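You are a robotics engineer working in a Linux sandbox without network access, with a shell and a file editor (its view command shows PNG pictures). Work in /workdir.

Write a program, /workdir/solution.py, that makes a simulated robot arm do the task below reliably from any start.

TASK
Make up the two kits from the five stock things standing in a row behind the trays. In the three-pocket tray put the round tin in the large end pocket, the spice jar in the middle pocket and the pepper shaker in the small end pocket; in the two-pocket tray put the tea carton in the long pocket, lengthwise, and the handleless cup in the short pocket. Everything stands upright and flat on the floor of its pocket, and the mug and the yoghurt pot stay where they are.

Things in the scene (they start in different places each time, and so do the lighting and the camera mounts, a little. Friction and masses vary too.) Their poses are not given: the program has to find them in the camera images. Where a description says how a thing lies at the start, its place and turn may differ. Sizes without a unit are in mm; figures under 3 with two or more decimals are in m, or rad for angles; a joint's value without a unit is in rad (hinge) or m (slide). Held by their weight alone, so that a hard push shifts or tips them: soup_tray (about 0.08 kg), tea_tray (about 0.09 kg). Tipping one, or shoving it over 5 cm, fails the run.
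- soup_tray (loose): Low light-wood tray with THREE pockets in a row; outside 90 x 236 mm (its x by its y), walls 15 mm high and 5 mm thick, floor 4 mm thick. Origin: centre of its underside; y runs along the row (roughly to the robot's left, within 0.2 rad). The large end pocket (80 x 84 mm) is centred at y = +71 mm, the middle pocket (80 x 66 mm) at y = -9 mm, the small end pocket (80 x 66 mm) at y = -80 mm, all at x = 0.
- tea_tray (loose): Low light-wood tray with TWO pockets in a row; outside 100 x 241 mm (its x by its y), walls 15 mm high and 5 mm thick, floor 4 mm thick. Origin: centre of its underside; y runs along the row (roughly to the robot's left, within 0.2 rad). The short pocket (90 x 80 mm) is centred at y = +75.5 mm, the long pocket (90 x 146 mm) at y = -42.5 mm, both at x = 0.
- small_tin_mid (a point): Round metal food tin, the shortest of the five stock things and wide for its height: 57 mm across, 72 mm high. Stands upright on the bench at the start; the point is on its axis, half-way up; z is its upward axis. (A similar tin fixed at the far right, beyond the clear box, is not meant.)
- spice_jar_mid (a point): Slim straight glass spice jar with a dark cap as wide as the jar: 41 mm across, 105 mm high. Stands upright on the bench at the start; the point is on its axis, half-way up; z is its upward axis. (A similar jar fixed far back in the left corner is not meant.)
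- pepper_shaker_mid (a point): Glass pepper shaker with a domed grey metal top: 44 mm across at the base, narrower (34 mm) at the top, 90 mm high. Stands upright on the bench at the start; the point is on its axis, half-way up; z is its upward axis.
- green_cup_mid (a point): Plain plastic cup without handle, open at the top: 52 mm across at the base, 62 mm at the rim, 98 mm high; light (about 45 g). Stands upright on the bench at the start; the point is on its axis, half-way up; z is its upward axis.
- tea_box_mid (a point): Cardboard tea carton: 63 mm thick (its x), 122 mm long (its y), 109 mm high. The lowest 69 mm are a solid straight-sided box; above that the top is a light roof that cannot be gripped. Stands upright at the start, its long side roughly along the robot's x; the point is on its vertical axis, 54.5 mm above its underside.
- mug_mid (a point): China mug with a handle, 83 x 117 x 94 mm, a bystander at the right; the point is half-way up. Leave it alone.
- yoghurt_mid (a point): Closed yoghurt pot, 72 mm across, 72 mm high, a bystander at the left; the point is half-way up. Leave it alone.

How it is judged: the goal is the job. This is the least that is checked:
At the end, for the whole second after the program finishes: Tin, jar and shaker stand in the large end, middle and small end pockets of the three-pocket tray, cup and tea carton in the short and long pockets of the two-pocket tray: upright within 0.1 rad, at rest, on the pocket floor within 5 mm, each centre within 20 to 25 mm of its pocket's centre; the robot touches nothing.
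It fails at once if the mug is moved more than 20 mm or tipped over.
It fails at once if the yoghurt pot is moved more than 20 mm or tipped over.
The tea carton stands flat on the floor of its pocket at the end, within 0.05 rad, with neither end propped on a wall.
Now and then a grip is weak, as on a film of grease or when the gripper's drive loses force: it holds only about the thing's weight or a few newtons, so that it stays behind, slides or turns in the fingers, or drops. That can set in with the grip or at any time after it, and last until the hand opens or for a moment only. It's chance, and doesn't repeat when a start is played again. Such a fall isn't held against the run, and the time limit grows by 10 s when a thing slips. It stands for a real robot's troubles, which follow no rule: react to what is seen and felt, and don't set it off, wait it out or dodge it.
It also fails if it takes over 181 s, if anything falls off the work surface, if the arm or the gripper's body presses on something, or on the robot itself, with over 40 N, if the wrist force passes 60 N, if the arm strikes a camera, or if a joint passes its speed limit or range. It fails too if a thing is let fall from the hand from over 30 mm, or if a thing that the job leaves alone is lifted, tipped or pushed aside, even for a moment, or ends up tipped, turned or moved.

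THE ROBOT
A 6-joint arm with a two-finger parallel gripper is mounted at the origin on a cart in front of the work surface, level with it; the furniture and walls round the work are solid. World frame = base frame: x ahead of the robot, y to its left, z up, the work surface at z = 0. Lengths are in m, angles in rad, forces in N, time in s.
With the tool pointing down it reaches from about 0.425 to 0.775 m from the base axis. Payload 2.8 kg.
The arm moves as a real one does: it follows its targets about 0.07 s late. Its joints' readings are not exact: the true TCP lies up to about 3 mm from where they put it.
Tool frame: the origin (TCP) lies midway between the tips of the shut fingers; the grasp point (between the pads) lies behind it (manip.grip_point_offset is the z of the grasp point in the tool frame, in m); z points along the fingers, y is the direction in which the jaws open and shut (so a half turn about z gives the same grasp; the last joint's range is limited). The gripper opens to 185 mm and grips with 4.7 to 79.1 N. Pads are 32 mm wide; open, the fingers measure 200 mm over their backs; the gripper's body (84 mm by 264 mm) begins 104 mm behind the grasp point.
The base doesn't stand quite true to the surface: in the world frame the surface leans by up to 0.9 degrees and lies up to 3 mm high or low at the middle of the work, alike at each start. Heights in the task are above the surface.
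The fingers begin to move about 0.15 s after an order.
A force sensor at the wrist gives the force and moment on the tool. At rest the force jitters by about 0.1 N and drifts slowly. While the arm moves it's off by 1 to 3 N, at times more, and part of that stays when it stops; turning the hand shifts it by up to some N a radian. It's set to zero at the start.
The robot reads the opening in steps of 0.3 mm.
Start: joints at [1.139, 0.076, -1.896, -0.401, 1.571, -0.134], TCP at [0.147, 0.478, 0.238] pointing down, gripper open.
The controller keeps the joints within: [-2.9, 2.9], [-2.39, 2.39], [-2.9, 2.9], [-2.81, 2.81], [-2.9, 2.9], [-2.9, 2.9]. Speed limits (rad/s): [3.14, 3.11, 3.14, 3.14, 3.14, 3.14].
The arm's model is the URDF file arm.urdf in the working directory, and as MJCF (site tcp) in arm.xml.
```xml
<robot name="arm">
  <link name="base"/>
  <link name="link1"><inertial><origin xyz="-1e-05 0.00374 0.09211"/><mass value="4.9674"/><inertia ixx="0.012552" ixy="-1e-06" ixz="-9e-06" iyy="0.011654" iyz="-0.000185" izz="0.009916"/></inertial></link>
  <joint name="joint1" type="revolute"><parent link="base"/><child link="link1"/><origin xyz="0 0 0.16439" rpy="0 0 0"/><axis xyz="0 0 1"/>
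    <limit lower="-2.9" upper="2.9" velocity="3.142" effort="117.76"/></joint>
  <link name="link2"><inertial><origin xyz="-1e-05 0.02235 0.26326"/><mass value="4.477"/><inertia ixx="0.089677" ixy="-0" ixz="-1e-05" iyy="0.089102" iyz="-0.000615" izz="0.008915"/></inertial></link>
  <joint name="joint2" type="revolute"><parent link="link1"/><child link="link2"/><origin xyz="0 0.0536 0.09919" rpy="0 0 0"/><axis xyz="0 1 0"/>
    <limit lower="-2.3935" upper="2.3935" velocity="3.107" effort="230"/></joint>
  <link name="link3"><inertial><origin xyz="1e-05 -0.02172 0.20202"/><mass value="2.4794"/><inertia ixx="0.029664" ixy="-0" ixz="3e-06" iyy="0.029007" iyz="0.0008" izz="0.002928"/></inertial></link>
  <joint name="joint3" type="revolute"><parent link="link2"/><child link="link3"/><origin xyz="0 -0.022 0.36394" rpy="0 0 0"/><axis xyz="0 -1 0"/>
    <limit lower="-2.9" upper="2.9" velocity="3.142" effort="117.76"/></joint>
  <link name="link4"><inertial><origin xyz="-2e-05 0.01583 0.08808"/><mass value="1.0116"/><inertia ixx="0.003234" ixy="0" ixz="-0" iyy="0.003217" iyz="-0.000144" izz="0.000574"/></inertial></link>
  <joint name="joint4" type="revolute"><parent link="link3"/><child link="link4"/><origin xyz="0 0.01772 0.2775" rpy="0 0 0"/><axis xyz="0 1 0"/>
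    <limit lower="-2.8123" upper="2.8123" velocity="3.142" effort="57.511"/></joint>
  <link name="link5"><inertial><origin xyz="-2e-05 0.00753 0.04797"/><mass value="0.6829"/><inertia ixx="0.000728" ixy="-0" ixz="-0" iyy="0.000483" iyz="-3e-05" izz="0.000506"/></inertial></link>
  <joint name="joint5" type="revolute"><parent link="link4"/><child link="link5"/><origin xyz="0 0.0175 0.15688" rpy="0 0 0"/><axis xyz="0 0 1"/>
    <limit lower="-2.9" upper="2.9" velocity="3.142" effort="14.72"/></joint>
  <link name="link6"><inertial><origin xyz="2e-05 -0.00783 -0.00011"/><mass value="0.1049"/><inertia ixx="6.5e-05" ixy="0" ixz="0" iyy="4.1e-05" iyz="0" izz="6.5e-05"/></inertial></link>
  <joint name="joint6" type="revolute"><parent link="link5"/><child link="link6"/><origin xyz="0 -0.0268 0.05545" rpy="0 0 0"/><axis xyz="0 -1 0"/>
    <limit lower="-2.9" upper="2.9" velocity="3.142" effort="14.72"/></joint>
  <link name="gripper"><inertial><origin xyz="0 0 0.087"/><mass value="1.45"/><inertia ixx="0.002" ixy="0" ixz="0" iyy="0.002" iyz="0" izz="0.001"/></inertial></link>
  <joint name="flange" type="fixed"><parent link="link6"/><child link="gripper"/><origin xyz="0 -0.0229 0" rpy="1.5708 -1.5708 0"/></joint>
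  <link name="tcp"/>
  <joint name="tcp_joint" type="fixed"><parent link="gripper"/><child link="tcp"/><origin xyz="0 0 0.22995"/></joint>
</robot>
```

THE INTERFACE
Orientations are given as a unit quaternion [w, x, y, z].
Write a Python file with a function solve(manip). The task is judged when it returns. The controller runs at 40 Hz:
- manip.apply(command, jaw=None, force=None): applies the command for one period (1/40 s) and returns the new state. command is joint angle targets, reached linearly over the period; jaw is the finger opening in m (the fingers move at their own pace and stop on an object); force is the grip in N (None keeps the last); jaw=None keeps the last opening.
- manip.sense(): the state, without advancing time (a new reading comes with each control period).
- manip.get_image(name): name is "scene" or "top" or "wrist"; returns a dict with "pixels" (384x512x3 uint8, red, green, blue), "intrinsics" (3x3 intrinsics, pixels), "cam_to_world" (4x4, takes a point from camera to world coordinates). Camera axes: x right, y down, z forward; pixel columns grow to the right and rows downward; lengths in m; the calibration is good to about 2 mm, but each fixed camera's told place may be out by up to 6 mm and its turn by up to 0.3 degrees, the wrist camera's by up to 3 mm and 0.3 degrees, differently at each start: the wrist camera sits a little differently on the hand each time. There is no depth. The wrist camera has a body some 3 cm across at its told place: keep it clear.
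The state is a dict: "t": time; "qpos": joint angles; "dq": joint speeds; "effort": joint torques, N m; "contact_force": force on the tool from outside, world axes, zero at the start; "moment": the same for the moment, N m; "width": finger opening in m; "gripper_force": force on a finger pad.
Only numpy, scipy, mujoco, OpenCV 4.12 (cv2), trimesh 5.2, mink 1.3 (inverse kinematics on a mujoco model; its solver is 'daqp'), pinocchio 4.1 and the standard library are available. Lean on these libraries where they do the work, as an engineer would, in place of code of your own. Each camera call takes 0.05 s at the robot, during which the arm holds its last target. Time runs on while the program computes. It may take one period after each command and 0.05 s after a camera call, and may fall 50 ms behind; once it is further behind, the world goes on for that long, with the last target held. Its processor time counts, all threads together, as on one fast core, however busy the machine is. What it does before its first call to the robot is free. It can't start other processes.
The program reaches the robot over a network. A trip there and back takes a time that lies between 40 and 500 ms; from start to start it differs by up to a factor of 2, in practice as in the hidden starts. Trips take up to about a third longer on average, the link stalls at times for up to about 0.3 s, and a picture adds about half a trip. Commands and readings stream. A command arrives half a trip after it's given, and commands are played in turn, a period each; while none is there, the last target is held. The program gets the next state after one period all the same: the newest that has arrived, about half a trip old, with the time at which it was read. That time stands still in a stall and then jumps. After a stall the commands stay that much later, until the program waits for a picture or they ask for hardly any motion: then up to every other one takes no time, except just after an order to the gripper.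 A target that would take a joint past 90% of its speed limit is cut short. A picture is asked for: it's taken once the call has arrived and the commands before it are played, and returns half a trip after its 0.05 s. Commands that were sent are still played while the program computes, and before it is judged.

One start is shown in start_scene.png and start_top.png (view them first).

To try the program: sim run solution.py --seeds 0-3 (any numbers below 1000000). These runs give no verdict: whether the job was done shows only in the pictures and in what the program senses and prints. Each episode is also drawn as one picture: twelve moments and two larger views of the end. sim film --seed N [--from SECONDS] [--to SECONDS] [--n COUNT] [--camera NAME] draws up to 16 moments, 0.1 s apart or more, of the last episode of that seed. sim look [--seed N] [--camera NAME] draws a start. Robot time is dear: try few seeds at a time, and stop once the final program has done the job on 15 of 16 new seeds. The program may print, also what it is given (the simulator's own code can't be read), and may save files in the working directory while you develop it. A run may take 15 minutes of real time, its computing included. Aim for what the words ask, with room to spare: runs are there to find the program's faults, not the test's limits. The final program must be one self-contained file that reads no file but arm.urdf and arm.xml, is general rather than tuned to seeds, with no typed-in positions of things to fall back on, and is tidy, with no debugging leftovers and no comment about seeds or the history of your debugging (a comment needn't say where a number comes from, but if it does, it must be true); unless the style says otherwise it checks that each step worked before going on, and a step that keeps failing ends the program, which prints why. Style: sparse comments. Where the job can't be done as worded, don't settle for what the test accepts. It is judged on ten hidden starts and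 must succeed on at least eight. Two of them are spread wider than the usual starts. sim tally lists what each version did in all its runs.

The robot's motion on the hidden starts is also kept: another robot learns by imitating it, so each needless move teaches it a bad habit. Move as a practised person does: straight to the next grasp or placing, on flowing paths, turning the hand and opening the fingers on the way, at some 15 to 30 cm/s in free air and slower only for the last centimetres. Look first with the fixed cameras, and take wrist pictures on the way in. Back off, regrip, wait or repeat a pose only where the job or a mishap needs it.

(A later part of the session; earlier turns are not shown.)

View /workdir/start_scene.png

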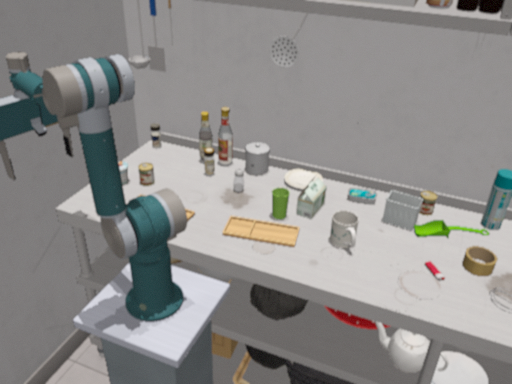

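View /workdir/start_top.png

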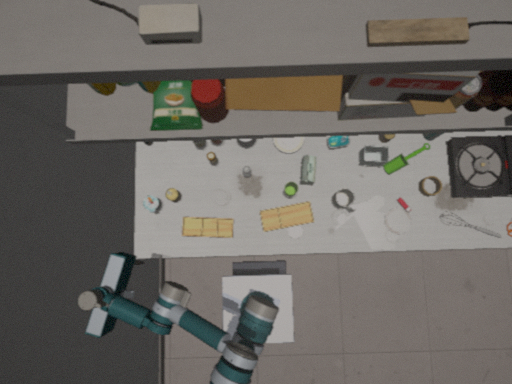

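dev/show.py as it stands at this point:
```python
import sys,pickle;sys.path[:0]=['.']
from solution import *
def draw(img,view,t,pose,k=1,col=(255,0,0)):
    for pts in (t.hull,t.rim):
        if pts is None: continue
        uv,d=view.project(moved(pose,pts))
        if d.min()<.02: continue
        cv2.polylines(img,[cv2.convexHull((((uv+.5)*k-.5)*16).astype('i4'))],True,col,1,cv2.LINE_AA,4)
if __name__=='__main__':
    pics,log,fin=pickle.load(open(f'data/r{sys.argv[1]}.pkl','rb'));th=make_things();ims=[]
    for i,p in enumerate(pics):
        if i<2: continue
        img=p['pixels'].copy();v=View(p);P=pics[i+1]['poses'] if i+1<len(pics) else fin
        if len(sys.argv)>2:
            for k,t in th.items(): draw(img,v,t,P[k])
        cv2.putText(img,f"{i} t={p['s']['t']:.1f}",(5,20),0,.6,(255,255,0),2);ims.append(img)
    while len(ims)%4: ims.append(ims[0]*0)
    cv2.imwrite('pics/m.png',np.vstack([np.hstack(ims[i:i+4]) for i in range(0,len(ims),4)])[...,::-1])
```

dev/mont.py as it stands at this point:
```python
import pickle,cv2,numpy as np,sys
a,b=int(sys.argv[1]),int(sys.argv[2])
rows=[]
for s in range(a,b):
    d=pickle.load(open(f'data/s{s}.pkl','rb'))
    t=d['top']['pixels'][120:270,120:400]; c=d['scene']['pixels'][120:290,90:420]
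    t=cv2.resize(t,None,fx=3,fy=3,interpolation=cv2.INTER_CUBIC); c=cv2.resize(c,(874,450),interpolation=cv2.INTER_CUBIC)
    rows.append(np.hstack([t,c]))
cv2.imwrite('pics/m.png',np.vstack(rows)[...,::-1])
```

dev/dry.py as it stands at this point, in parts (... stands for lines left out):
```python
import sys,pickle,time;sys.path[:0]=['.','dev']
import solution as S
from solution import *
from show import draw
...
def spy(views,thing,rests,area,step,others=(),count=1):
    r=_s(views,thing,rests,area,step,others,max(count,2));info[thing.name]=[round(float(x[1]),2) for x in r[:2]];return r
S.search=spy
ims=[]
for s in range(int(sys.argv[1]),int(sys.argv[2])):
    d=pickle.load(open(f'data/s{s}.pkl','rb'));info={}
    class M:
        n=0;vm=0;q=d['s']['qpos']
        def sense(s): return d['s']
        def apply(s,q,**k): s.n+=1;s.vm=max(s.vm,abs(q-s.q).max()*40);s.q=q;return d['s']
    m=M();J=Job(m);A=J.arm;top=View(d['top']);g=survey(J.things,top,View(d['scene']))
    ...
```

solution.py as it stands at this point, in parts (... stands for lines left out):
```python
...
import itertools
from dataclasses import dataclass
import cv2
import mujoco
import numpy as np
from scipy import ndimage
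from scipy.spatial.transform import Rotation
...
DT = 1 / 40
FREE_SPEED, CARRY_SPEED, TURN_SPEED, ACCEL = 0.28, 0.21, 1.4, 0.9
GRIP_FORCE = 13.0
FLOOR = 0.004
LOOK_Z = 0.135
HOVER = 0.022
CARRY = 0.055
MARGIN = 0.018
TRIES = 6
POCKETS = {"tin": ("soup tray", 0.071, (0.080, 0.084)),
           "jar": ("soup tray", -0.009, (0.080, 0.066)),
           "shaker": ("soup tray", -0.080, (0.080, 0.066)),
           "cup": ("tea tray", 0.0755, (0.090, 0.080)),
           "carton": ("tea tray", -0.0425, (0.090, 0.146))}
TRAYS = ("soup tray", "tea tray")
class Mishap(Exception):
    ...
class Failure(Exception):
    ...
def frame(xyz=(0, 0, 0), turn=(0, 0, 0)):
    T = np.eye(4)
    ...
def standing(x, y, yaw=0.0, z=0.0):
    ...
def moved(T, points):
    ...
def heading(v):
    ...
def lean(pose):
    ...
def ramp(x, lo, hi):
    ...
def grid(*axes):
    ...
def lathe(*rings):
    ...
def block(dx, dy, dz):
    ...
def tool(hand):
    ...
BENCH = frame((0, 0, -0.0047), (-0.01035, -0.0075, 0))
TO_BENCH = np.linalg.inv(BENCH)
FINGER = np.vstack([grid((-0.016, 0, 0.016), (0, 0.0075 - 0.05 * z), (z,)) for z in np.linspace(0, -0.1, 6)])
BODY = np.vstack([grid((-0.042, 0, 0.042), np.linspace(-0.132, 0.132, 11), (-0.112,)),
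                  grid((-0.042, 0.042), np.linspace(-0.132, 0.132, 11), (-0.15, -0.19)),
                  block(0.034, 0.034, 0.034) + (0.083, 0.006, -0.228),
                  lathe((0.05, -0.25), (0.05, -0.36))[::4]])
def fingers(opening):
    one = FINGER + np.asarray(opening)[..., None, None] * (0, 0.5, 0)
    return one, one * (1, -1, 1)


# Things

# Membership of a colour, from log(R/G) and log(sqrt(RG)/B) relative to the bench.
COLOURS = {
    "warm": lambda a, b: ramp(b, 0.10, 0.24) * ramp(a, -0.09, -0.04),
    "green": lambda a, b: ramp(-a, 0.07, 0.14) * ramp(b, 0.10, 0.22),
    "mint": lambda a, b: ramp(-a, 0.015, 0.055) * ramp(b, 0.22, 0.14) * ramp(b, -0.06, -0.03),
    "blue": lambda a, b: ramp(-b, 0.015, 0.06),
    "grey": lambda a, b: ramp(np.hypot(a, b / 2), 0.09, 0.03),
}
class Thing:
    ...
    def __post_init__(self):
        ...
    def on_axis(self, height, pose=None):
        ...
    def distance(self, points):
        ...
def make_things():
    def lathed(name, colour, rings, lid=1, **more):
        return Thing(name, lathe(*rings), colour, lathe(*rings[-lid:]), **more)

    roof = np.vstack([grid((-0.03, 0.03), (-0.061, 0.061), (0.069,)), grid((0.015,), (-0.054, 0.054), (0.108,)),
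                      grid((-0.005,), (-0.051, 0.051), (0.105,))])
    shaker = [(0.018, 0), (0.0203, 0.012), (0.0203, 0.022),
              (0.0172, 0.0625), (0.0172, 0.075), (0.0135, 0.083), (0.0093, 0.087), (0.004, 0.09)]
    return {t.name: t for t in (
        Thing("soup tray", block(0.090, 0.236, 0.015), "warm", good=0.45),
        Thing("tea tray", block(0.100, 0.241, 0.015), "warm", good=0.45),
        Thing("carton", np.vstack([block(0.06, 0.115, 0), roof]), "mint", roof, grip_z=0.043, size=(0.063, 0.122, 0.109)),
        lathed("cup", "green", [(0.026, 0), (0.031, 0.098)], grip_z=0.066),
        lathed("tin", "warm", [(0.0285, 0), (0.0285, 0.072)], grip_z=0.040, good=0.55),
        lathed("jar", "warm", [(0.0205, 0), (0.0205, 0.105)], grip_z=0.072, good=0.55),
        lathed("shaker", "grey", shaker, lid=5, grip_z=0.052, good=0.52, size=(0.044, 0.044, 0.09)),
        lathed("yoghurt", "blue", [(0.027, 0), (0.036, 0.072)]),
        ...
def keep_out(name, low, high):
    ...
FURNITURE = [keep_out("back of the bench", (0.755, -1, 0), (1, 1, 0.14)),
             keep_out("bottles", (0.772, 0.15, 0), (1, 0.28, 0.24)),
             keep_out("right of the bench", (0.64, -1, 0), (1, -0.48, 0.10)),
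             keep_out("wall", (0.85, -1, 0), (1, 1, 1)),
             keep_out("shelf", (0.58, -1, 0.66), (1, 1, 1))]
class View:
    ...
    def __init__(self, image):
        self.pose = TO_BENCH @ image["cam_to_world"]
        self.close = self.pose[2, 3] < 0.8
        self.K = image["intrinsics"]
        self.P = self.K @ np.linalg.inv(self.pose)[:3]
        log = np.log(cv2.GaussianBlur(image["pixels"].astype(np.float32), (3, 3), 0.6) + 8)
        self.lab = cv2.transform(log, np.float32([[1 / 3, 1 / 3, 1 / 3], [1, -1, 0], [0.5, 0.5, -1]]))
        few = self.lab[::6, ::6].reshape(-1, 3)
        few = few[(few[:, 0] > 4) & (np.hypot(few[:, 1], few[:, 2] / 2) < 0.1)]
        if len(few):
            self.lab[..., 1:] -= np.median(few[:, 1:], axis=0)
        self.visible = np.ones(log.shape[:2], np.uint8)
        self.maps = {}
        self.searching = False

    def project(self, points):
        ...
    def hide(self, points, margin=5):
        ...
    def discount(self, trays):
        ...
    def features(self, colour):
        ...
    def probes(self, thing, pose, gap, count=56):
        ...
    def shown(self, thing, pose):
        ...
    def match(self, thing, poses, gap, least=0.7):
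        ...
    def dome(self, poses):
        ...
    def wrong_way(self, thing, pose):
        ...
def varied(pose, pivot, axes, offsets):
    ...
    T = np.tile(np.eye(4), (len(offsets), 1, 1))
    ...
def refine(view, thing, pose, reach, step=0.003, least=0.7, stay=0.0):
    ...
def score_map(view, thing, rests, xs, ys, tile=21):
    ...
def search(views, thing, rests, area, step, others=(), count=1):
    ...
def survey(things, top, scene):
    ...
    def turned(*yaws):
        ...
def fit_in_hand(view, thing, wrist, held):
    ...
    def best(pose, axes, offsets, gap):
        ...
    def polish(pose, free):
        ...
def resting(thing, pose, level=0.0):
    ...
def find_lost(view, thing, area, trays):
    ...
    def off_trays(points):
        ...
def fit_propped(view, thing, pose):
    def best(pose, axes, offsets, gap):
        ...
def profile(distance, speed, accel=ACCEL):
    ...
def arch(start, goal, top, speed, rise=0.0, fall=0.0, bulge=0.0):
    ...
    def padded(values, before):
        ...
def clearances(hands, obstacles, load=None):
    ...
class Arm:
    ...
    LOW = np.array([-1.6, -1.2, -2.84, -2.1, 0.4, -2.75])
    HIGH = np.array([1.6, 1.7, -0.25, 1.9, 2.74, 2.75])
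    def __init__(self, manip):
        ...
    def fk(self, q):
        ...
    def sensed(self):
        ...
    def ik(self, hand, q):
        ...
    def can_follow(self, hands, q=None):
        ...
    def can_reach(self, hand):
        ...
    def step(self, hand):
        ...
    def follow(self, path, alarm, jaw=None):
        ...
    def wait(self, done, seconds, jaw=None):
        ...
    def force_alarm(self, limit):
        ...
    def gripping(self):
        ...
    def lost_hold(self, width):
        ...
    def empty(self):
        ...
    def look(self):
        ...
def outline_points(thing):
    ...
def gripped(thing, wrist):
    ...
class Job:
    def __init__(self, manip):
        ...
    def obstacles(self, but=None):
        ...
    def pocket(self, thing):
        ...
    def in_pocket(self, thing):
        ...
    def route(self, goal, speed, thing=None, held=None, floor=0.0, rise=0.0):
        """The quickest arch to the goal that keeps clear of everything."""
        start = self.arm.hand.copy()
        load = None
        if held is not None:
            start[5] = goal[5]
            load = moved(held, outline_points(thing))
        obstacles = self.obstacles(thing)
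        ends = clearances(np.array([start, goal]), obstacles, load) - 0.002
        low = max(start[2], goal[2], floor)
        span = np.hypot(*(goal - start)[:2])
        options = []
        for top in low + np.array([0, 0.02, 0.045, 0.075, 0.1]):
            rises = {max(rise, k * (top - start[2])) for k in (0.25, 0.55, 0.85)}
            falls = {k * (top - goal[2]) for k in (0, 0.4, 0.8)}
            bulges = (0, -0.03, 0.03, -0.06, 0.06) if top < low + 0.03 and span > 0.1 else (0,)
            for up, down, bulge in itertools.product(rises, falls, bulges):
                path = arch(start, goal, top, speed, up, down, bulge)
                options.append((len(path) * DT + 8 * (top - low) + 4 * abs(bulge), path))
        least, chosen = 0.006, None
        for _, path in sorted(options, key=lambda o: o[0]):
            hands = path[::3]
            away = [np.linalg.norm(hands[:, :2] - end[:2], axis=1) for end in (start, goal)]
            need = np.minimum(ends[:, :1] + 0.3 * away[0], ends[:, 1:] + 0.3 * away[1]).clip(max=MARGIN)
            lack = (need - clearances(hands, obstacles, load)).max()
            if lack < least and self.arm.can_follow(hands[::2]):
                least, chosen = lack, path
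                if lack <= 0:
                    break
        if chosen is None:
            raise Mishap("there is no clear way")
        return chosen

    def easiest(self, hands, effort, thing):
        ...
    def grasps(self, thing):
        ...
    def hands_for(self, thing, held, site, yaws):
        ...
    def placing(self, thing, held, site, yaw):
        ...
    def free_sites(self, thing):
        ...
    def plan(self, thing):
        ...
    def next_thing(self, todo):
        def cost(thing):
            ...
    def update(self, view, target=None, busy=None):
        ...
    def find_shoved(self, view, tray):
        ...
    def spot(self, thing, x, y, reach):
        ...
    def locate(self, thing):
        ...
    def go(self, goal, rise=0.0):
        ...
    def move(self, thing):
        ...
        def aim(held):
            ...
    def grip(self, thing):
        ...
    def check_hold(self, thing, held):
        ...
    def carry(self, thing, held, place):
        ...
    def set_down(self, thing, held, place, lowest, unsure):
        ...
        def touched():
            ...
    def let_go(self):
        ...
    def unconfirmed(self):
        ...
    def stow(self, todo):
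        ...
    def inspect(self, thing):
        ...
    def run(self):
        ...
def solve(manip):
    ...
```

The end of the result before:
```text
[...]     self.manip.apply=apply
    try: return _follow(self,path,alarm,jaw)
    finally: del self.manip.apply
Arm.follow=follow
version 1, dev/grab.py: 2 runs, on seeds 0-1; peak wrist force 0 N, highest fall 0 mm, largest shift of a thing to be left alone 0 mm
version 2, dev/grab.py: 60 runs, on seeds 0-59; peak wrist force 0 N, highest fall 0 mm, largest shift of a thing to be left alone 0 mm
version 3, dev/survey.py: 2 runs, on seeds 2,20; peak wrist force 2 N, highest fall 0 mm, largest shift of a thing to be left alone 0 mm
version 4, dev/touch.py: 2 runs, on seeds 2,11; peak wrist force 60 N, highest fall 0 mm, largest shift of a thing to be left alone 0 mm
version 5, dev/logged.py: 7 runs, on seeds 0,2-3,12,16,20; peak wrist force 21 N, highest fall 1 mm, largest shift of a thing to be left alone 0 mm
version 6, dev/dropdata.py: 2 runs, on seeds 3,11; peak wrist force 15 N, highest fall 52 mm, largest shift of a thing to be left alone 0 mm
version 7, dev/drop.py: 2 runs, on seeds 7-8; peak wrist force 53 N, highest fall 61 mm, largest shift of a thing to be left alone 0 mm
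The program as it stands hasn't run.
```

```bash
cd /workdir && export OMP_NUM_THREADS=1 && cat > dev/t8.py <<'E'
import sys,pickle;sys.path[:0]=['.','dev']
import solution as S
from solution import *
from show import draw
_s=S.search
def spy(views,thing,rests,area,step,others=(),count=1):
    r=_s(views,thing,rests,area,step,others,max(count,2));info[thing.name]=[round(float(x[1]),2) for x in r[:2]];return r
S.search=spy
ims=[]
for s in range(60):
    d=pickle.load(open(f'data/s{s}.pkl','rb'));info={}
    th=make_things();top=View(d['top']);sc=View(d['scene']);survey(th,top,sc)
    y=th['yoghurt'];print(s,info['yoghurt'],y.pose[:2,3].round(3),th['mug'].pose[:2,3].round(3))
    im=cv2.resize(d['top']['pixels'],None,fx=2,fy=2,interpolation=cv2.INTER_CUBIC);draw(im,top,y,y.pose,2)
    c=(top.project(np.array([[.5,.4,0.]]))[0][0]*2).astype(int);im=np.pad(im,((100,100),(100,100),(0,0)))[c[1]+100-90:c[1]+100+90,c[0]+100-80:c[0]+100+80].copy();cv2.putText(im,str(s),(5,170),0,.6,(255,255,0),2);ims.append(im)
cv2.imwrite('pics/y.png',np.vstack([np.hstack(ims[i:i+12]) for i in range(0,60,12)])[...,::-1])
E
python dev/t8.py
```

View /workdir/pics/y.png

```text
0 [0.63, 0.14] [0.471 0.5  ] [ 0.481 -0.448]
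1 [0.61, 0.14] [0.466 0.496] [ 0.405 -0.513]
2 [0.55, 0.2] [0.558 0.41 ] [ 0.52  -0.464]
3 [0.6, 0.14] [0.425 0.445] [ 0.512 -0.439]
4 [0.38, 0.15] [0.533 0.405] [ 0.56  -0.384]
5 [0.42, 0.14] [0.519 0.451] [ 0.526 -0.374]
6 [0.27, 0.12] [0.529 0.479] [ 0.528 -0.404]
7 [0.39, 0.12] [0.483 0.479] [ 0.475 -0.544]
8 [0.46, 0.14] [0.543 0.422] [ 0.562 -0.42 ]
9 [0.44, 0.17] [0.513 0.512] [ 0.531 -0.435]
10 [0.56, 0.14] [0.497 0.395] [ 0.504 -0.4  ]
11 [0.62, 0.14] [0.476 0.465] [ 0.493 -0.449]
12 [0.41, 0.16] [0.512 0.308] [ 0.517 -0.405]
13 [0.58, 0.15] [0.549 0.453] [ 0.538 -0.341]
14 [0.58, 0.14] [0.496 0.337] [ 0.492 -0.311]
15 [0.3, 0.13] [0.507 0.461] [ 0.507 -0.458]
16 [0.51, 0.16] [0.481 0.483] [ 0.511 -0.398]
17 [0.65, 0.13] [0.508 0.411] [ 0.477 -0.471]
18 [0.59, 0.15] [0.518 0.415] [ 0.515 -0.376]
19 [0.6, 0.04] [0.535 0.483] [ 0.509 -0.418]
20 [0.63, 0.08] [0.474 0.347] [ 0.485 -0.449]
21 [0.49, 0.08] [0.489 0.49 ] [ 0.466 -0.519]
22 [0.43, 0.15] [0.593 0.396] [ 0.553 -0.411]
23 [0.56, 0.06] [0.513 0.466] [ 0.493 -0.483]
24 [0.23, 0.12] [0.495 0.446] [ 0.494 -0.437]
25 [0.58, 0.16] [0.502 0.432] [ 0.529 -0.438]
26 [0.56, 0.15] [0.465 0.371] [ 0.47  -0.471]
27 [0.53, 0.15] [0.491 0.418] [ 0.487 -0.438]
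28 [0.46, 0.17] [0.509 0.475] [ 0.551 -0.468]
29 [0.65, 0.16] [0.484 0.435] [ 0.421 -0.52 ]
30 [0.64, 0.08] [0.513 0.447] [ 0.512 -0.419]
31 [0.59, 0.1] [0.505 0.493] [ 0.509 -0.442]
32 [0.23, 0.17] [0.43  0.428] [ 0.494 -0.417]
33 [0.22, 0.17] [0.502 0.273] [ 0.508 -0.347]
34 [0.57, 0.14] [0.486 0.44 ] [ 0.495 -0.463]
35 [0.52, 0.15] [0.502 0.444] [ 0.485 -0.356]
36 [0.49, 0.15] [0.51  0.382] [ 0.502 -0.483]
37 [0.33, 0.16] [0.499 0.451] [ 0.5   -0.407]
38 [0.44, 0.18] [0.518 0.466] [ 0.529 -0.464]
39 [0.49, 0.09] [0.552 0.48 ] [ 0.542 -0.48 ]
40 [0.49, 0.1] [0.491 0.438] [ 0.495 -0.404]
41 [0.52, 0.17] [0.568 0.431] [ 0.518 -0.363]
42 [0.37, 0.15] [0.433 0.497] [ 0.471 -0.521]
43 [0.55, 0.16] [0.516 0.427] [ 0.51  -0.491]
44 [0.64, 0.16] [0.512 0.432] [ 0.531 -0.401]
45 [0.62, 0.19] [0.545 0.434] [ 0.534 -0.418]
46 [0.48, 0.15] [0.55  0.415] [ 0.554 -0.516]
47 [0.45, 0.11] [0.534 0.433] [ 0.54  -0.354]
48 [0.64, 0.17] [0.576 0.441] [ 0.527 -0.445]
49 [0.56, 0.1] [0.497 0.479] [ 0.482 -0.435]
50 [0.55, 0.28] [0.466 0.42 ] [ 0.472 -0.372]
51 [0.46, 0.16] [0.485 0.429] [ 0.477 -0.462]
52 [0.62, 0.06] [0.504 0.371] [ 0.509 -0.45 ]
53 [0.63, 0.16] [0.479 0.467] [ 0.511 -0.443]
54 [0.38, 0.17] [0.485 0.428] [ 0.481 -0.508]
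55 [0.62, 0.15] [0.499 0.481] [ 0.515 -0.387]
56 [0.61, 0.15] [0.485 0.486] [ 0.493 -0.388]
57 [0.41, 0.14] [0.502 0.393] [ 0.501 -0.508]
58 [0.67, 0.18] [0.521 0.5  ] [ 0.522 -0.432]
59 [0.29, 0.15] [0.515 0.438] [ 0.539 -0.416]
```

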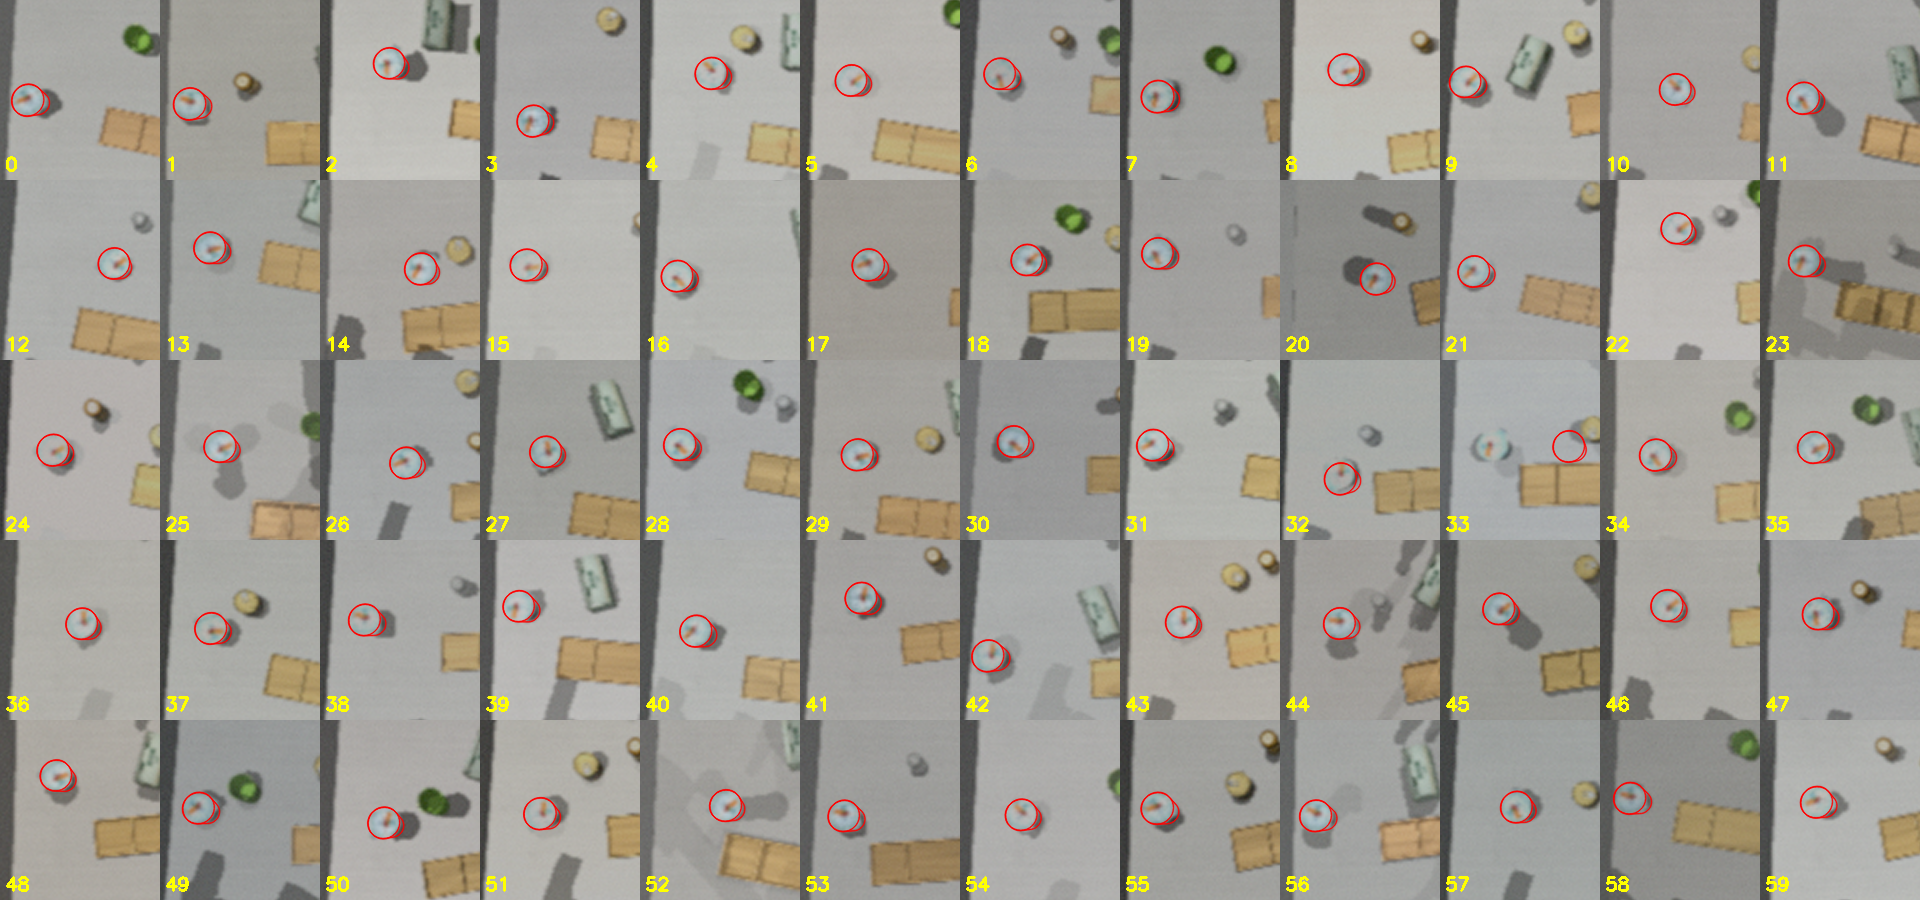

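```bash
cd /workdir && export OMP_NUM_THREADS=1 && cat > dev/t9.py <<'E'
import sys,pickle;sys.path[:0]=['.','dev']
from solution import *
rows=[]
for s,p in {6:(.529,.479),15:(.507,.461),24:(.495,.446),32:(.43,.428),33:(.50,.42),59:(.515,.438),0:(.471,.5)}.items():
    d=pickle.load(open(f'data/s{s}.pkl','rb'));row=[]
    for n in('top','scene'):
        v=View(d[n]);c=v.project(np.array([[*p,.05]]))[0][0].astype(int)
        def cr(im): return cv2.resize(np.pad(im,((40,40),(40,40),(0,0)))[c[1]+40-22:c[1]+40+22,c[0]+40-22:c[0]+40+22],(200,200),interpolation=cv2.INTER_NEAREST)
        row+=[cr(d[n]['pixels'])]+[cr(np.repeat(np.clip(128+v.lab[...,k:k+1]*800,0,255).astype(np.uint8),3,2)) for k in(1,2)]
    rows.append(np.vstack(row))
cv2.imwrite('pics/y.png',np.hstack(rows)[...,::-1])
E
python dev/t9.py
```

View /workdir/pics/y.png

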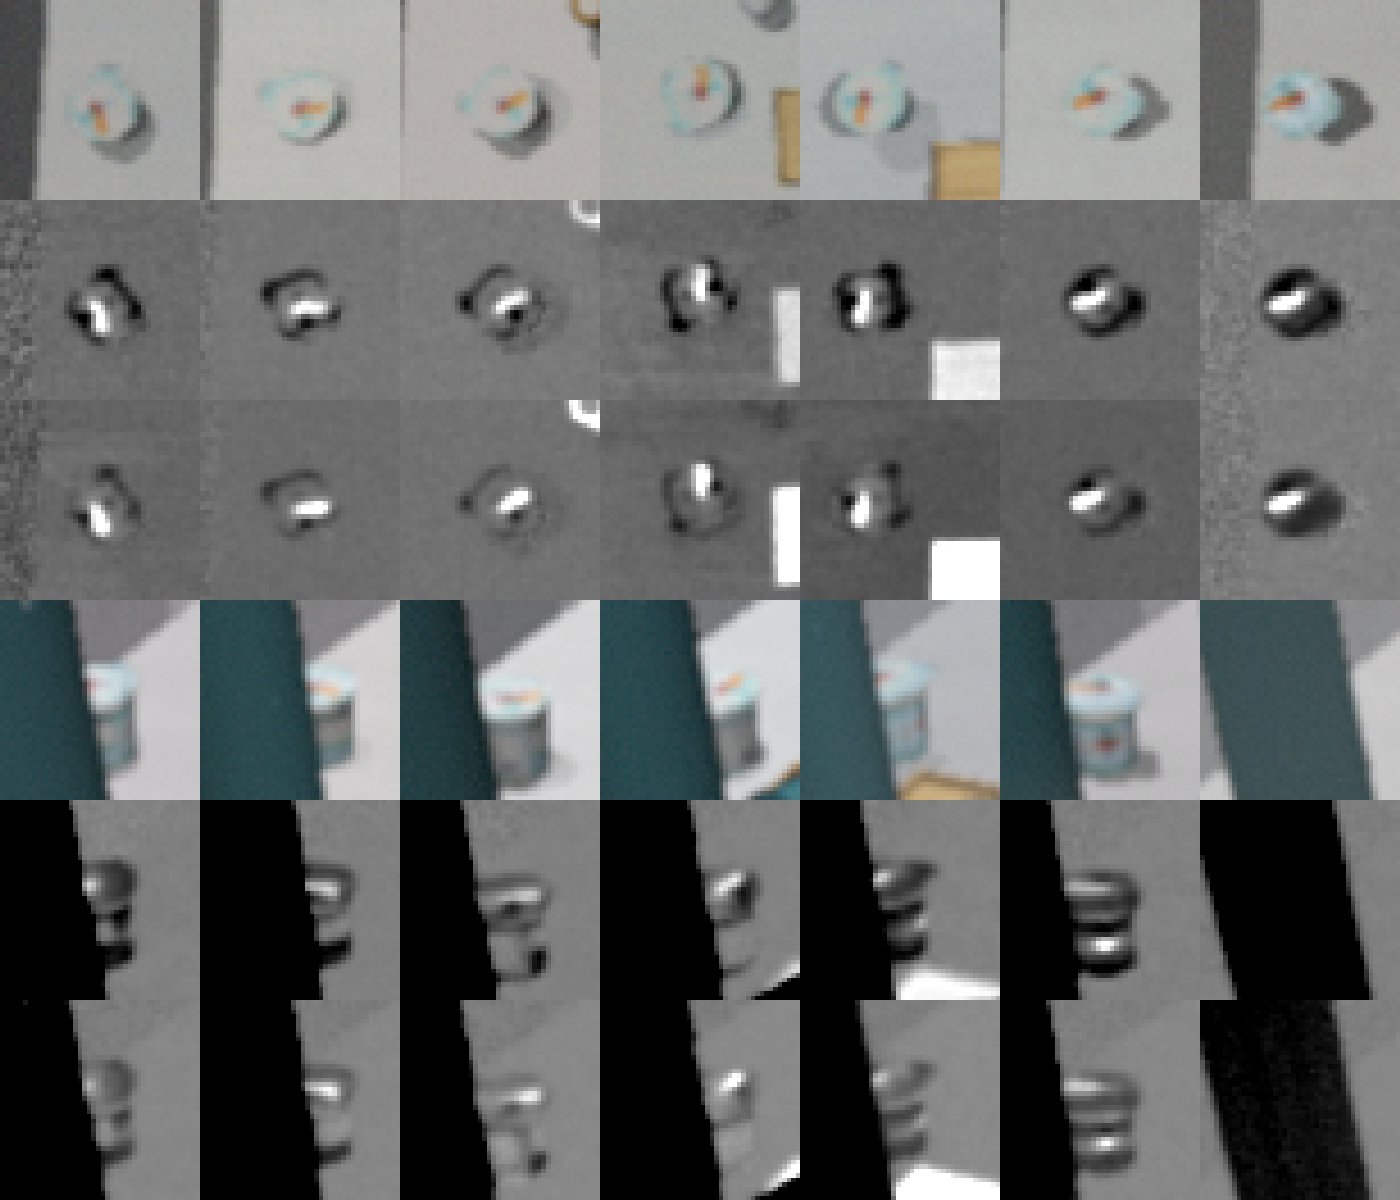

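```bash
cd /workdir && export OMP_NUM_THREADS=1 && python - <<'E'
s=open('solution.py').read()
s=s.replace('''        few = self.lab[::6, ::6].reshape(-1, 3)
''','''        uv, depth = self.project(grid(np.arange(0.3, 0.73, 0.008), np.arange(-0.5, 0.5, 0.008), (0,)))
        few = cv2.remap(self.lab, uv[None, depth > 0].astype(np.float32), None, cv2.INTER_NEAREST)[0]
''')
s=s.replace('''    "blue": lambda a, b: ramp(-b, 0.015, 0.06),''','''    "cyan": lambda a, b: ramp(-a, 0.01, 0.04) * ramp(b, 0.05, 0.01),''')
s=s.replace('"yoghurt", "blue"','"yoghurt", "cyan"')
open('solution.py','w').write(s)
E
python dev/t8.py | awk '{print $1,$2,$3}' | tr '\n' ';'
```

View /workdir/pics/y.png

```text
0 [0.67, 0.14];1 [0.65, 0.14];2 [0.62, 0.2];3 [0.64, 0.14];4 [0.5, 0.16];5 [0.48, 0.15];6 [0.42, 0.13];7 [0.57, 0.09];8 [0.54, 0.16];9 [0.53, 0.14];10 [0.61, 0.14];11 [0.67, 0.1];12 [0.56, 0.15];13 [0.63, 0.15];14 [0.63, 0.14];15 [0.4, 0.14];16 [0.62, 0.17];17 [0.66, 0.14];18 [0.61, 0.15];19 [0.64, 0.14];20 [0.64, 0.19];21 [0.58, 0.13];22 [0.47, 0.17];23 [0.61, 0.06];24 [0.37, 0.12];25 [0.63, 0.11];26 [0.65, 0.15];27 [0.62, 0.14];28 [0.66, 0.07];29 [0.67, 0.15];30 [0.65, 0.08];31 [0.65, 0.08];32 [0.38, 0.12];33 [0.45, 0.15];34 [0.62, 0.05];35 [0.58, 0.15];36 [0.55, 0.15];37 [0.56, 0.16];38 [0.58, 0.17];39 [0.56, 0.09];40 [0.59, 0.11];41 [0.59, 0.16];42 [0.53, 0.16];43 [0.61, 0.16];44 [0.65, 0.17];45 [0.64, 0.18];46 [0.57, 0.11];47 [0.6, 0.1];48 [0.67, 0.05];49 [0.64, 0.1];50 [0.61, 0.28];51 [0.52, 0.17];52 [0.66, 0.1];53 [0.66, 0.16];54 [0.55, 0.16];55 [0.69, 0.15];56 [0.65, 0.14];57 [0.63, 0.15];58 [0.71, 0.17];59 [0.55, 0.14];
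```

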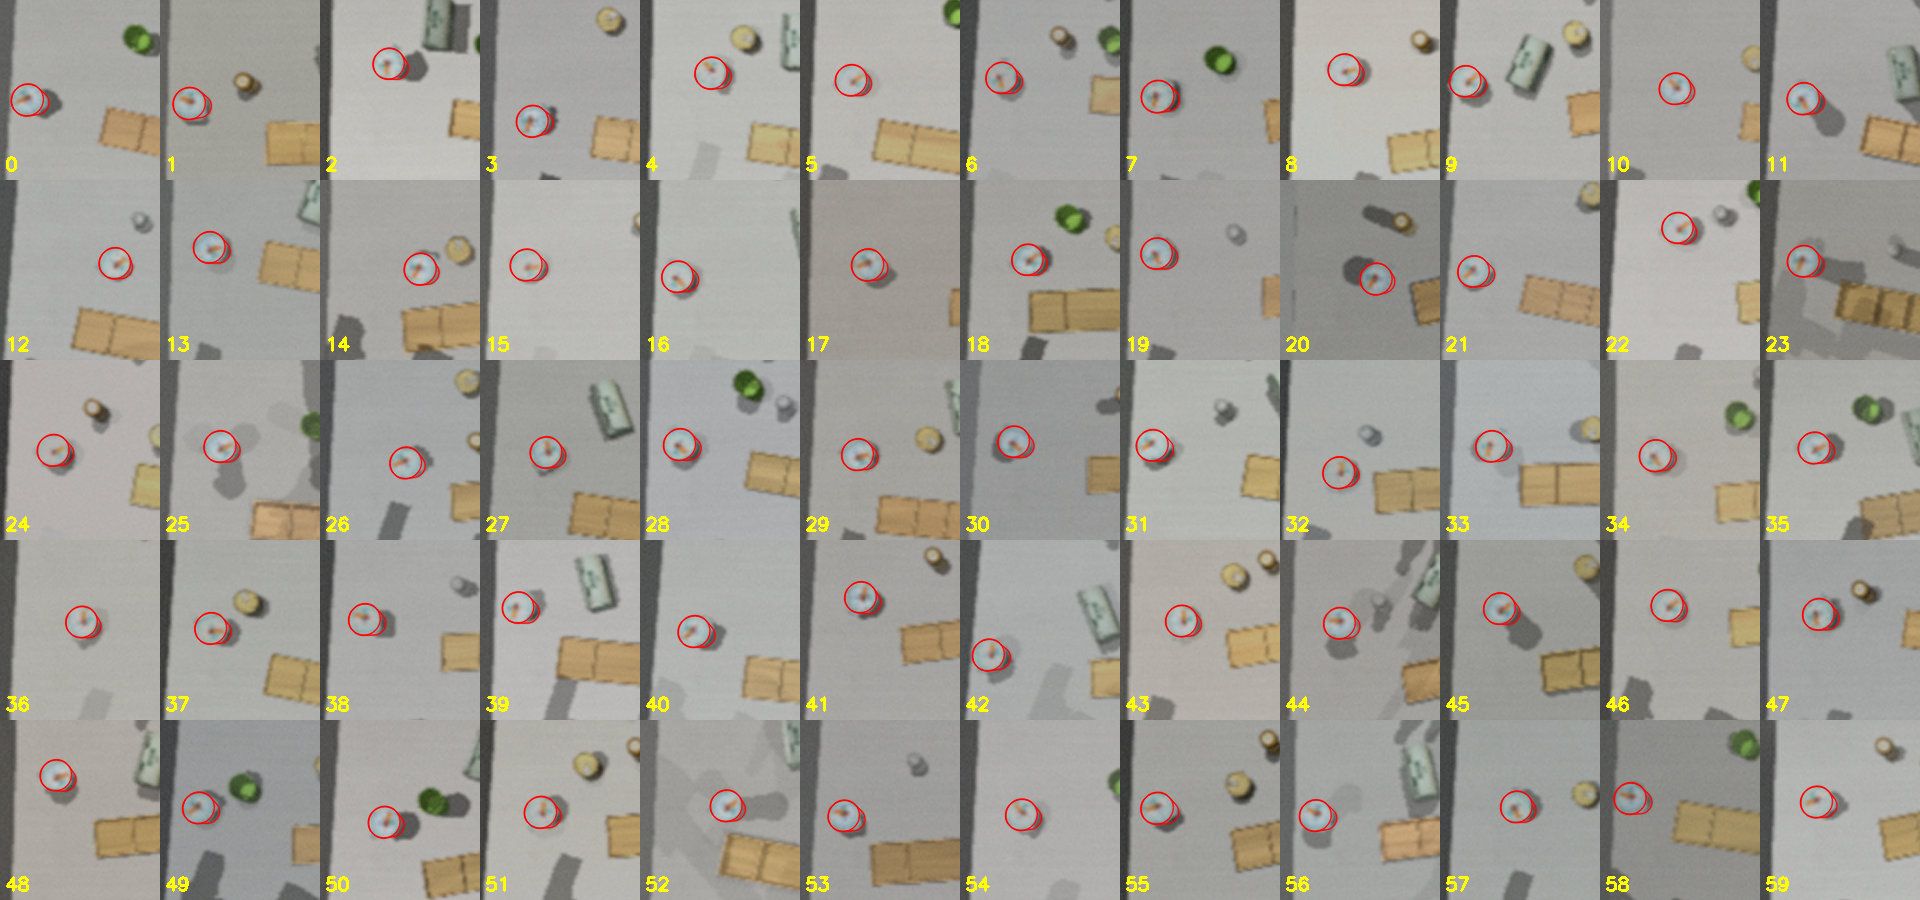

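```bash
cd /workdir && export OMP_NUM_THREADS=1 && python - <<'E'
s=open('solution.py').read()
s=s.replace('''        least, chosen = 0.006, None
''','''        least, chosen, worst = 0.006, None, 0
''')
s=s.replace('''            lack = (need - clearances(hands, obstacles, load)).max()
            if lack < least and self.arm.can_follow(hands[::2]):
                least, chosen = lack, path
                if lack <= 0:
                    break
''','''            if (need[worst] - clearances(hands, obstacles[worst:worst + 1], load)[0]).max() >= least:
                continue  # blocked by what blocked the last one
            lack = (need - clearances(hands, obstacles, load)).max(1)
            worst = lack.argmax()
            if lack[worst] < least and self.arm.can_follow(hands[::2]):
                least, chosen = lack[worst], path
                if least <= 0:
                    break
''')
open('solution.py','w').write(s)
s=open('dev/dry.py').read()
s=s.replace("g=survey(J.things,top,View(d['scene']))","g=J.guesses=survey(J.things,top,View(d['scene']))")
open('dev/dry.py','w').write(s)
E
for a in 0 20 40; do python dev/dry.py $a $((a+20)) > /tmp/dry$a.txt & done; wait; cat /tmp/dry0.txt /tmp/dry20.txt /tmp/dry40.txt
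```

```text
0 [1.68, 0.85] [1.48, 1.15] 0 ['cup sp30 rm61 h130', 'car sp30 rm50 h55', 'sha sp30 rm70 h55', 'tin sp30 rm47 h55', 'jar sp30 rm71 h55'] 25.45 0.13
1 [1.45, 0.98] [1.49, 1.0] 0 ['jar sp30 rm50 h55', 'tin sp30 rm54 h55', 'cup sp30 rm93 h55', 'car sp30 rm49 h55', 'sha sp30 rm24 h55'] 26.4 0.05
2 [1.41, 1.15] [1.45, 1.12] 0 ['cup sp30 rm35 h55', 'sha sp30 rm37 h55', 'car sp30 rm23 h130', 'jar sp30 rm40 h55', 'tin sp30 rm38 h130'] 30.05 0.09
3 [1.79, 0.84] [1.5, 1.19] 0 ['tin sp30 rm13 h75', 'jar sp30 rm80 h55', 'car sp30 rm19 h55', 'sha sp30 rm33 h130', 'cup sp30 rm49 h130'] 32.125 0.1
4 [1.78, 1.1] [1.52, 1.22] 0 ['tin sp30 rm28 h55', 'car sp30 rm71 h55', 'cup sp30 rm28 h55', 'jar sp30 rm44 h55', 'sha sp30 rm36 h130'] 27.175 0.07
5 [1.76, 0.97] [1.57, 1.31] 0 ['jar sp30 rm26 h55', 'car sp30 rm50 h55', 'cup sp30 rm20 h55', 'sha sp30 rm24 h75', 'tin sp30 rm41 h55'] 26.1 0.08
6 [1.56, 0.91] [1.57, 1.16] 0 ['jar sp30 rm46 h55', 'cup sp30 rm53 h55', 'tin sp30 rm39 h130', 'sha sp30 rm28 h55', 'car sp30 rm53 h55'] 25.525 0.07
7 [1.82, 1.0] [1.58, 1.15] 0 ['cup sp30 rm66 h55', 'tin sp30 rm36 h55', 'jar sp30 rm55 h55', 'car sp30 rm15 h55', 'sha sp30 rm14 h130'] 26.075 0.08
8 [1.63, 0.82] [1.49, 1.09] 0 ['jar sp30 rm22 h55', 'car sp30 rm55 h55', 'sha sp30 rm22 h55', 'tin sp30 rm17 h130', 'cup sp30 rm56 h55'] 27.2 0.08
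9 [1.63, 0.94] [1.58, 1.1] 0 ['car sp30 rm41 h55', 'sha sp30 rm44 h55', 'cup sp30 rm57 h130', 'tin sp30 rm42 h55', 'jar sp30 rm36 h55'] 25.625 0.08
10 [1.39, 0.8] [1.32, 1.03] 0 ['tin sp30 rm43 h55', 'car sp30 rm47 h55', 'jar sp30 rm19 h55', 'cup sp30 rm38 h55', 'sha sp30 rm66 h55'] 24.2 0.07
11 [1.46, 1.13] [1.49, 1.07] 0 ['car sp30 rm57 h55', 'tin sp30 rm29 h55', 'cup sp30 rm20 h55', 'jar sp30 rm49 h55', 'sha sp30 rm59 h130'] 29.25 0.07
12 [1.72, 0.81] [1.55, 1.24] 0 ['sha sp30 rm17 h130', 'cup sp30 rm30 h55', 'car sp22 rm15 h55', 'jar sp30 rm20 h55', 'tin sp30 rm86 h55'] 29.525 0.08
13 [1.66, 0.89] [1.49, 1.06] 0 ['tin sp30 rm30 h55', 'jar sp30 rm30 h55', 'cup sp30 rm31 h130', 'car sp30 rm11 h55', 'sha sp30 rm30 h55'] 23.525 0.32
14 [1.42, 0.72] [1.34, 1.03] 0 ['tin sp30 rm14 h55', 'sha sp30 rm55 h55', 'cup sp30 rm38 h130', 'car sp30 rm79 h55', 'jar sp30 rm26 h55'] 25.575 0.06
15 [1.55, 0.71] [1.58, 1.24] 0 ['jar sp30 rm57 h55', 'sha sp30 rm33 h55', 'tin sp30 rm31 h55', 'car sp30 rm41 h130', 'cup sp30 rm51 h55'] 23.05 0.07
16 [1.64, 0.8] [1.57, 1.22] 0 ['car sp30 rm50 h55', 'sha sp30 rm14 h130', 'tin sp30 rm55 h55', 'jar sp30 rm42 h55', 'cup sp30 rm54 h75'] 26.325 0.21
17 [1.37, 1.09] [1.52, 1.12] 0 ['cup sp30 rm22 h130', 'sha sp30 rm37 h55', 'car sp30 rm42 h130', 'jar sp30 rm46 h130', 'tin sp30 rm61 h55'] 27.65 0.29
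18 [1.6, 0.81] [1.43, 1.13] 0 ['cup sp30 rm31 h55', 'tin sp30 rm62 h55', 'jar sp30 rm20 h55', 'sha sp30 rm88 h130', 'car sp30 rm15 h55'] 26.275 0.07
19 [1.57, 0.84] [1.44, 1.07] 0 ['sha sp30 rm73 h55', 'car sp30 rm50 h55', 'tin sp30 rm47 h55', 'jar sp30 rm51 h55', 'cup sp30 rm38 h130'] 27.45 0.07
20 [1.16, 1.13] [1.31, 0.92] 2 ['sha sp30 rm18 h55', 'cup sp30 rm18 h55', 'jar sp30 rm72 h55', 'tin sp30 rm58 h55', 'car sp30 rm63 h55'] 27.375 0.06
21 [1.52, 0.89] [1.61, 1.11] 0 ['car sp30 rm43 h55', 'jar sp30 rm57 h55', 'sha sp30 rm78 h55', 'cup sp30 rm61 h130', 'tin sp30 rm5 h55'] 29.275 0.06
22 [1.65, 0.89] [1.44, 1.21] 0 ['sha sp30 rm20 h55', 'jar sp30 rm66 h55', 'tin sp30 rm29 h55', 'car sp30 rm33 h55', 'cup sp30 rm20 h55'] 25.75 0.06
23 [1.42, 0.9] [1.17, 0.98] 0 ['sha sp30 rm55 h55', 'car sp30 rm50 h55', 'cup sp30 rm74 h55', 'jar sp30 rm88 h130', 'tin sp30 rm12 h55'] 27.2 0.09
24 [1.78, 1.31] [1.66, 1.21] 0 ['jar sp30 rm54 h130', 'cup sp30 rm69 h55', 'tin sp30 rm37 h55', 'sha sp30 rm20 h55', 'car sp30 rm97 h55'] 25.075 0.08
25 [1.27, 1.1] [1.26, 1.04] 2 ['sha sp30 rm21 h55', 'cup sp30 rm73 h55', 'car sp30 rm50 h55', 'jar sp30 rm60 h55', 'tin sp30 rm12 h55'] 27.875 0.06
26 [1.58, 0.99] [1.6, 1.16] 0 ['jar sp30 rm43 h55', 'sha sp30 rm62 h55', 'tin sp30 rm19 h55', 'car sp30 rm39 h55', 'cup sp30 rm51 h55'] 23.825 0.06
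27 [1.61, 0.99] [1.55, 1.14] 0 ['car sp30 rm65 h55', 'sha sp30 rm41 h55', 'tin sp30 rm35 h55', 'cup sp30 rm34 h130', 'jar sp30 rm17 h130'] 27.4 0.08
28 [1.44, 1.09] [1.32, 1.07] 0 ['sha sp30 rm19 h55', 'tin sp30 rm41 h55', 'cup sp30 rm30 h55', 'car sp30 rm27 h55', 'jar sp30 rm41 h130'] 26.25 0.08
29 [1.39, 0.81] [1.49, 1.07] 0 ['tin sp30 rm21 h55', 'car sp30 rm71 h55', 'sha sp30 rm25 h130', 'cup sp30 rm73 h55', 'jar sp30 rm61 h55'] 26.825 0.07
30 [1.49, 0.9] [1.38, 1.04] 0 ['jar sp30 rm15 h55', 'tin sp30 rm54 h55', 'cup sp30 rm22 h55', 'sha sp30 rm24 h55', 'car sp30 rm15 h55'] 23.675 0.06
31 [1.62, 1.0] [1.54, 1.07] 0 ['sha sp30 rm55 h75', 'cup sp30 rm53 h55', 'car sp30 rm30 h55', 'jar sp30 rm52 h55', 'tin sp30 rm52 h55'] 26.05 0.06
32 [1.7, 0.88] [1.57, 1.16] 0 ['sha sp30 rm35 h55', 'cup sp30 rm15 h55', 'car sp16 rm12 h55', 'jar sp30 rm50 h55', 'tin sp30 rm92 h55'] 27.525 0.06
33 [1.5, 0.94] [1.38, 1.12] 0 ['tin sp30 rm31 h55', 'sha sp30 rm63 h55', 'car sp30 rm16 h100', 'cup sp30 rm38 h130', 'jar sp30 rm36 h55'] 29.625 0.08
34 [1.57, 1.11] [1.52, 1.14] 0 ['cup sp30 rm63 h55', 'car sp30 rm50 h130', 'jar sp30 rm37 h55', 'tin sp30 rm62 h130', 'sha sp30 rm12 h100'] 28.175 0.23
35 [1.58, 0.96] [1.44, 1.19] 0 ['cup sp30 rm15 h55', 'car sp30 rm76 h55', 'tin sp30 rm62 h55', 'sha sp30 rm35 h55', 'jar sp30 rm67 h55'] 22.75 0.06
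36 [1.7, 0.89] [1.52, 1.18] 0 ['jar sp30 rm46 h55', 'car sp30 rm57 h55', 'cup sp30 rm51 h55', 'sha sp30 rm20 h55', 'tin sp30 rm22 h55'] 23.95 0.06
37 [1.55, 0.84] [1.54, 1.14] 0 ['tin sp30 rm16 h55', 'car sp30 rm57 h55', 'jar sp30 rm23 h55', 'cup sp30 rm71 h130', 'sha sp30 rm19 h55'] 29.75 0.07
38 [1.67, 0.89] [1.49, 1.27] 0 ['sha sp30 rm16 h55', 'car sp30 rm28 h130', 'tin sp30 rm14 h130', 'jar sp30 rm72 h55', 'cup sp30 rm87 h55'] 27.225 0.1
39 [1.68, 0.83] [1.5, 1.09] 0 ['car sp30 rm63 h55', 'cup sp30 rm51 h130', 'tin sp30 rm14 h55', 'jar sp30 rm51 h55', 'sha sp30 rm21 h55'] 24.825 0.08
40 [1.5, 0.82] [1.55, 1.11] 0 ['tin sp30 rm29 h130', 'car sp30 rm61 h55', 'cup sp30 rm45 h75', 'jar sp30 rm44 h55', 'sha sp30 rm62 h55'] 26.725 0.07
41 [1.69, 0.93] [1.5, 1.15] 0 ['jar sp22 rm15 h55', 'sha sp30 rm11 h55', 'car sp30 rm49 h55', 'tin sp30 rm20 h130', 'cup sp30 rm58 h55'] 26.25 0.08
42 [1.66, 1.02] [1.45, 1.08] 0 ['car sp30 rm63 h55', 'sha sp30 rm14 h55', 'jar sp30 rm57 h55', 'tin sp30 rm64 h55', 'cup sp30 rm78 h130'] 26.625 0.07
43 [1.65, 0.71] [1.49, 1.09] 0 ['tin sp30 rm16 h55', 'jar sp30 rm26 h55', 'car sp30 rm28 h55', 'cup sp30 rm70 h55', 'sha sp30 rm24 h55'] 22.5 0.06
44 [1.4, 1.18] [1.33, 0.82] 0 ['sha sp30 rm16 h55', 'tin sp30 rm39 h75', 'car sp30 rm46 h55', 'jar sp30 rm54 h155', 'cup sp30 rm59 h55'] 27.7 0.1
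45 [1.25, 0.94] [1.35, 0.95] 0 ['tin sp30 rm31 h55', 'car sp30 rm51 h55', 'jar sp30 rm65 h55', 'cup sp30 rm15 h55', 'sha sp30 rm45 h55'] 26.125 0.08
46 [1.16, 0.86] [1.37, 1.07] 0 ['cup sp30 rm49 h55', 'jar sp30 rm14 h55', 'sha sp30 rm54 h55', 'car sp30 rm33 h100', 'tin sp30 rm49 h130'] 24.75 0.16
47 [1.72, 0.79] [1.54, 1.1] 0 ['jar sp30 rm30 h55', 'cup sp30 rm14 h55', 'car sp30 rm61 h55', 'tin sp30 rm25 h130', 'sha sp30 rm6 h55'] 25.525 0.09
48 [1.41, 1.03] [1.52, 1.17] 0 ['car sp30 rm26 h130', 'cup sp30 rm33 h55', 'tin sp30 rm14 h55', 'sha sp30 rm34 h55', 'jar sp30 rm44 h130'] 27.75 0.09
49 [1.74, 1.0] [1.54, 1.11] 0 ['cup sp30 rm21 h55', 'sha sp30 rm46 h55', 'tin sp30 rm47 h55', 'jar sp30 rm44 h55', 'car sp30 rm55 h55'] 25.2 0.06
50 [1.45, 0.98] [1.32, 1.12] 0 ['cup sp30 rm28 h55', 'sha sp30 rm44 h55', 'tin sp30 rm57 h55', 'car sp30 rm44 h130', 'jar sp30 rm80 h130'] 29.3 0.09
51 [1.58, 0.91] [1.5, 1.23] 0 ['tin sp30 rm44 h55', 'sha sp30 rm24 h130', 'car sp30 rm56 h55', 'jar sp30 rm33 h130', 'cup sp30 rm45 h130'] 27.35 0.22
52 [1.15, 1.0] [1.01, 0.88] 1 ['sha sp30 rm24 h55', 'tin sp30 rm54 h55', 'cup sp30 rm58 h55', 'car sp30 rm12 h55', 'jar sp30 rm31 h55'] 25.45 0.06
53 [1.62, 0.71] [1.47, 1.08] 0 ['sha sp30 rm63 h130', 'cup sp30 rm51 h130', 'tin sp30 rm17 h130', 'car sp30 rm64 h55', 'jar sp30 rm44 h55'] 28.175 0.06
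54 [1.63, 0.8] [1.53, 1.12] 0 ['cup sp30 rm47 h55', 'tin sp30 rm20 h55', 'jar sp30 rm33 h55', 'car sp30 rm34 h55', 'sha sp30 rm64 h55'] 24.5 0.06
55 [1.7, 1.18] [1.56, 1.1] 0 ['tin sp30 rm43 h55', 'sha sp30 rm28 h55', 'cup sp30 rm54 h55', 'jar sp30 rm26 h130', 'car sp30 rm42 h55'] 26.8 0.12
56 [1.35, 1.03] [1.34, 0.95] 0 ['car sp30 rm56 h100', 'cup sp30 rm38 h75', 'sha sp30 rm64 h55', 'tin sp30 rm25 h55', 'jar sp30 rm28 h55'] 25.6 0.06
57 [1.74, 0.86] [1.47, 1.05] 0 ['tin sp30 rm21 h55', 'cup sp30 rm62 h55', 'sha sp30 rm23 h55', 'car sp22 rm15 h130', 'jar sp30 rm70 h55'] 23.675 0.25
58 [1.28, 0.8] [1.34, 1.03] 0 ['sha sp30 rm32 h130', 'jar sp30 rm58 h55', 'car sp30 rm28 h55', 'cup sp30 rm23 h55', 'tin sp30 rm51 h55'] 24.425 0.07
59 [1.59, 1.05] [1.53, 1.2] 0 ['jar sp30 rm35 h130', 'car sp30 rm50 h55', 'sha sp30 rm21 h130', 'cup sp30 rm38 h130', 'tin sp30 rm55 h55'] 30.925 0.09
```

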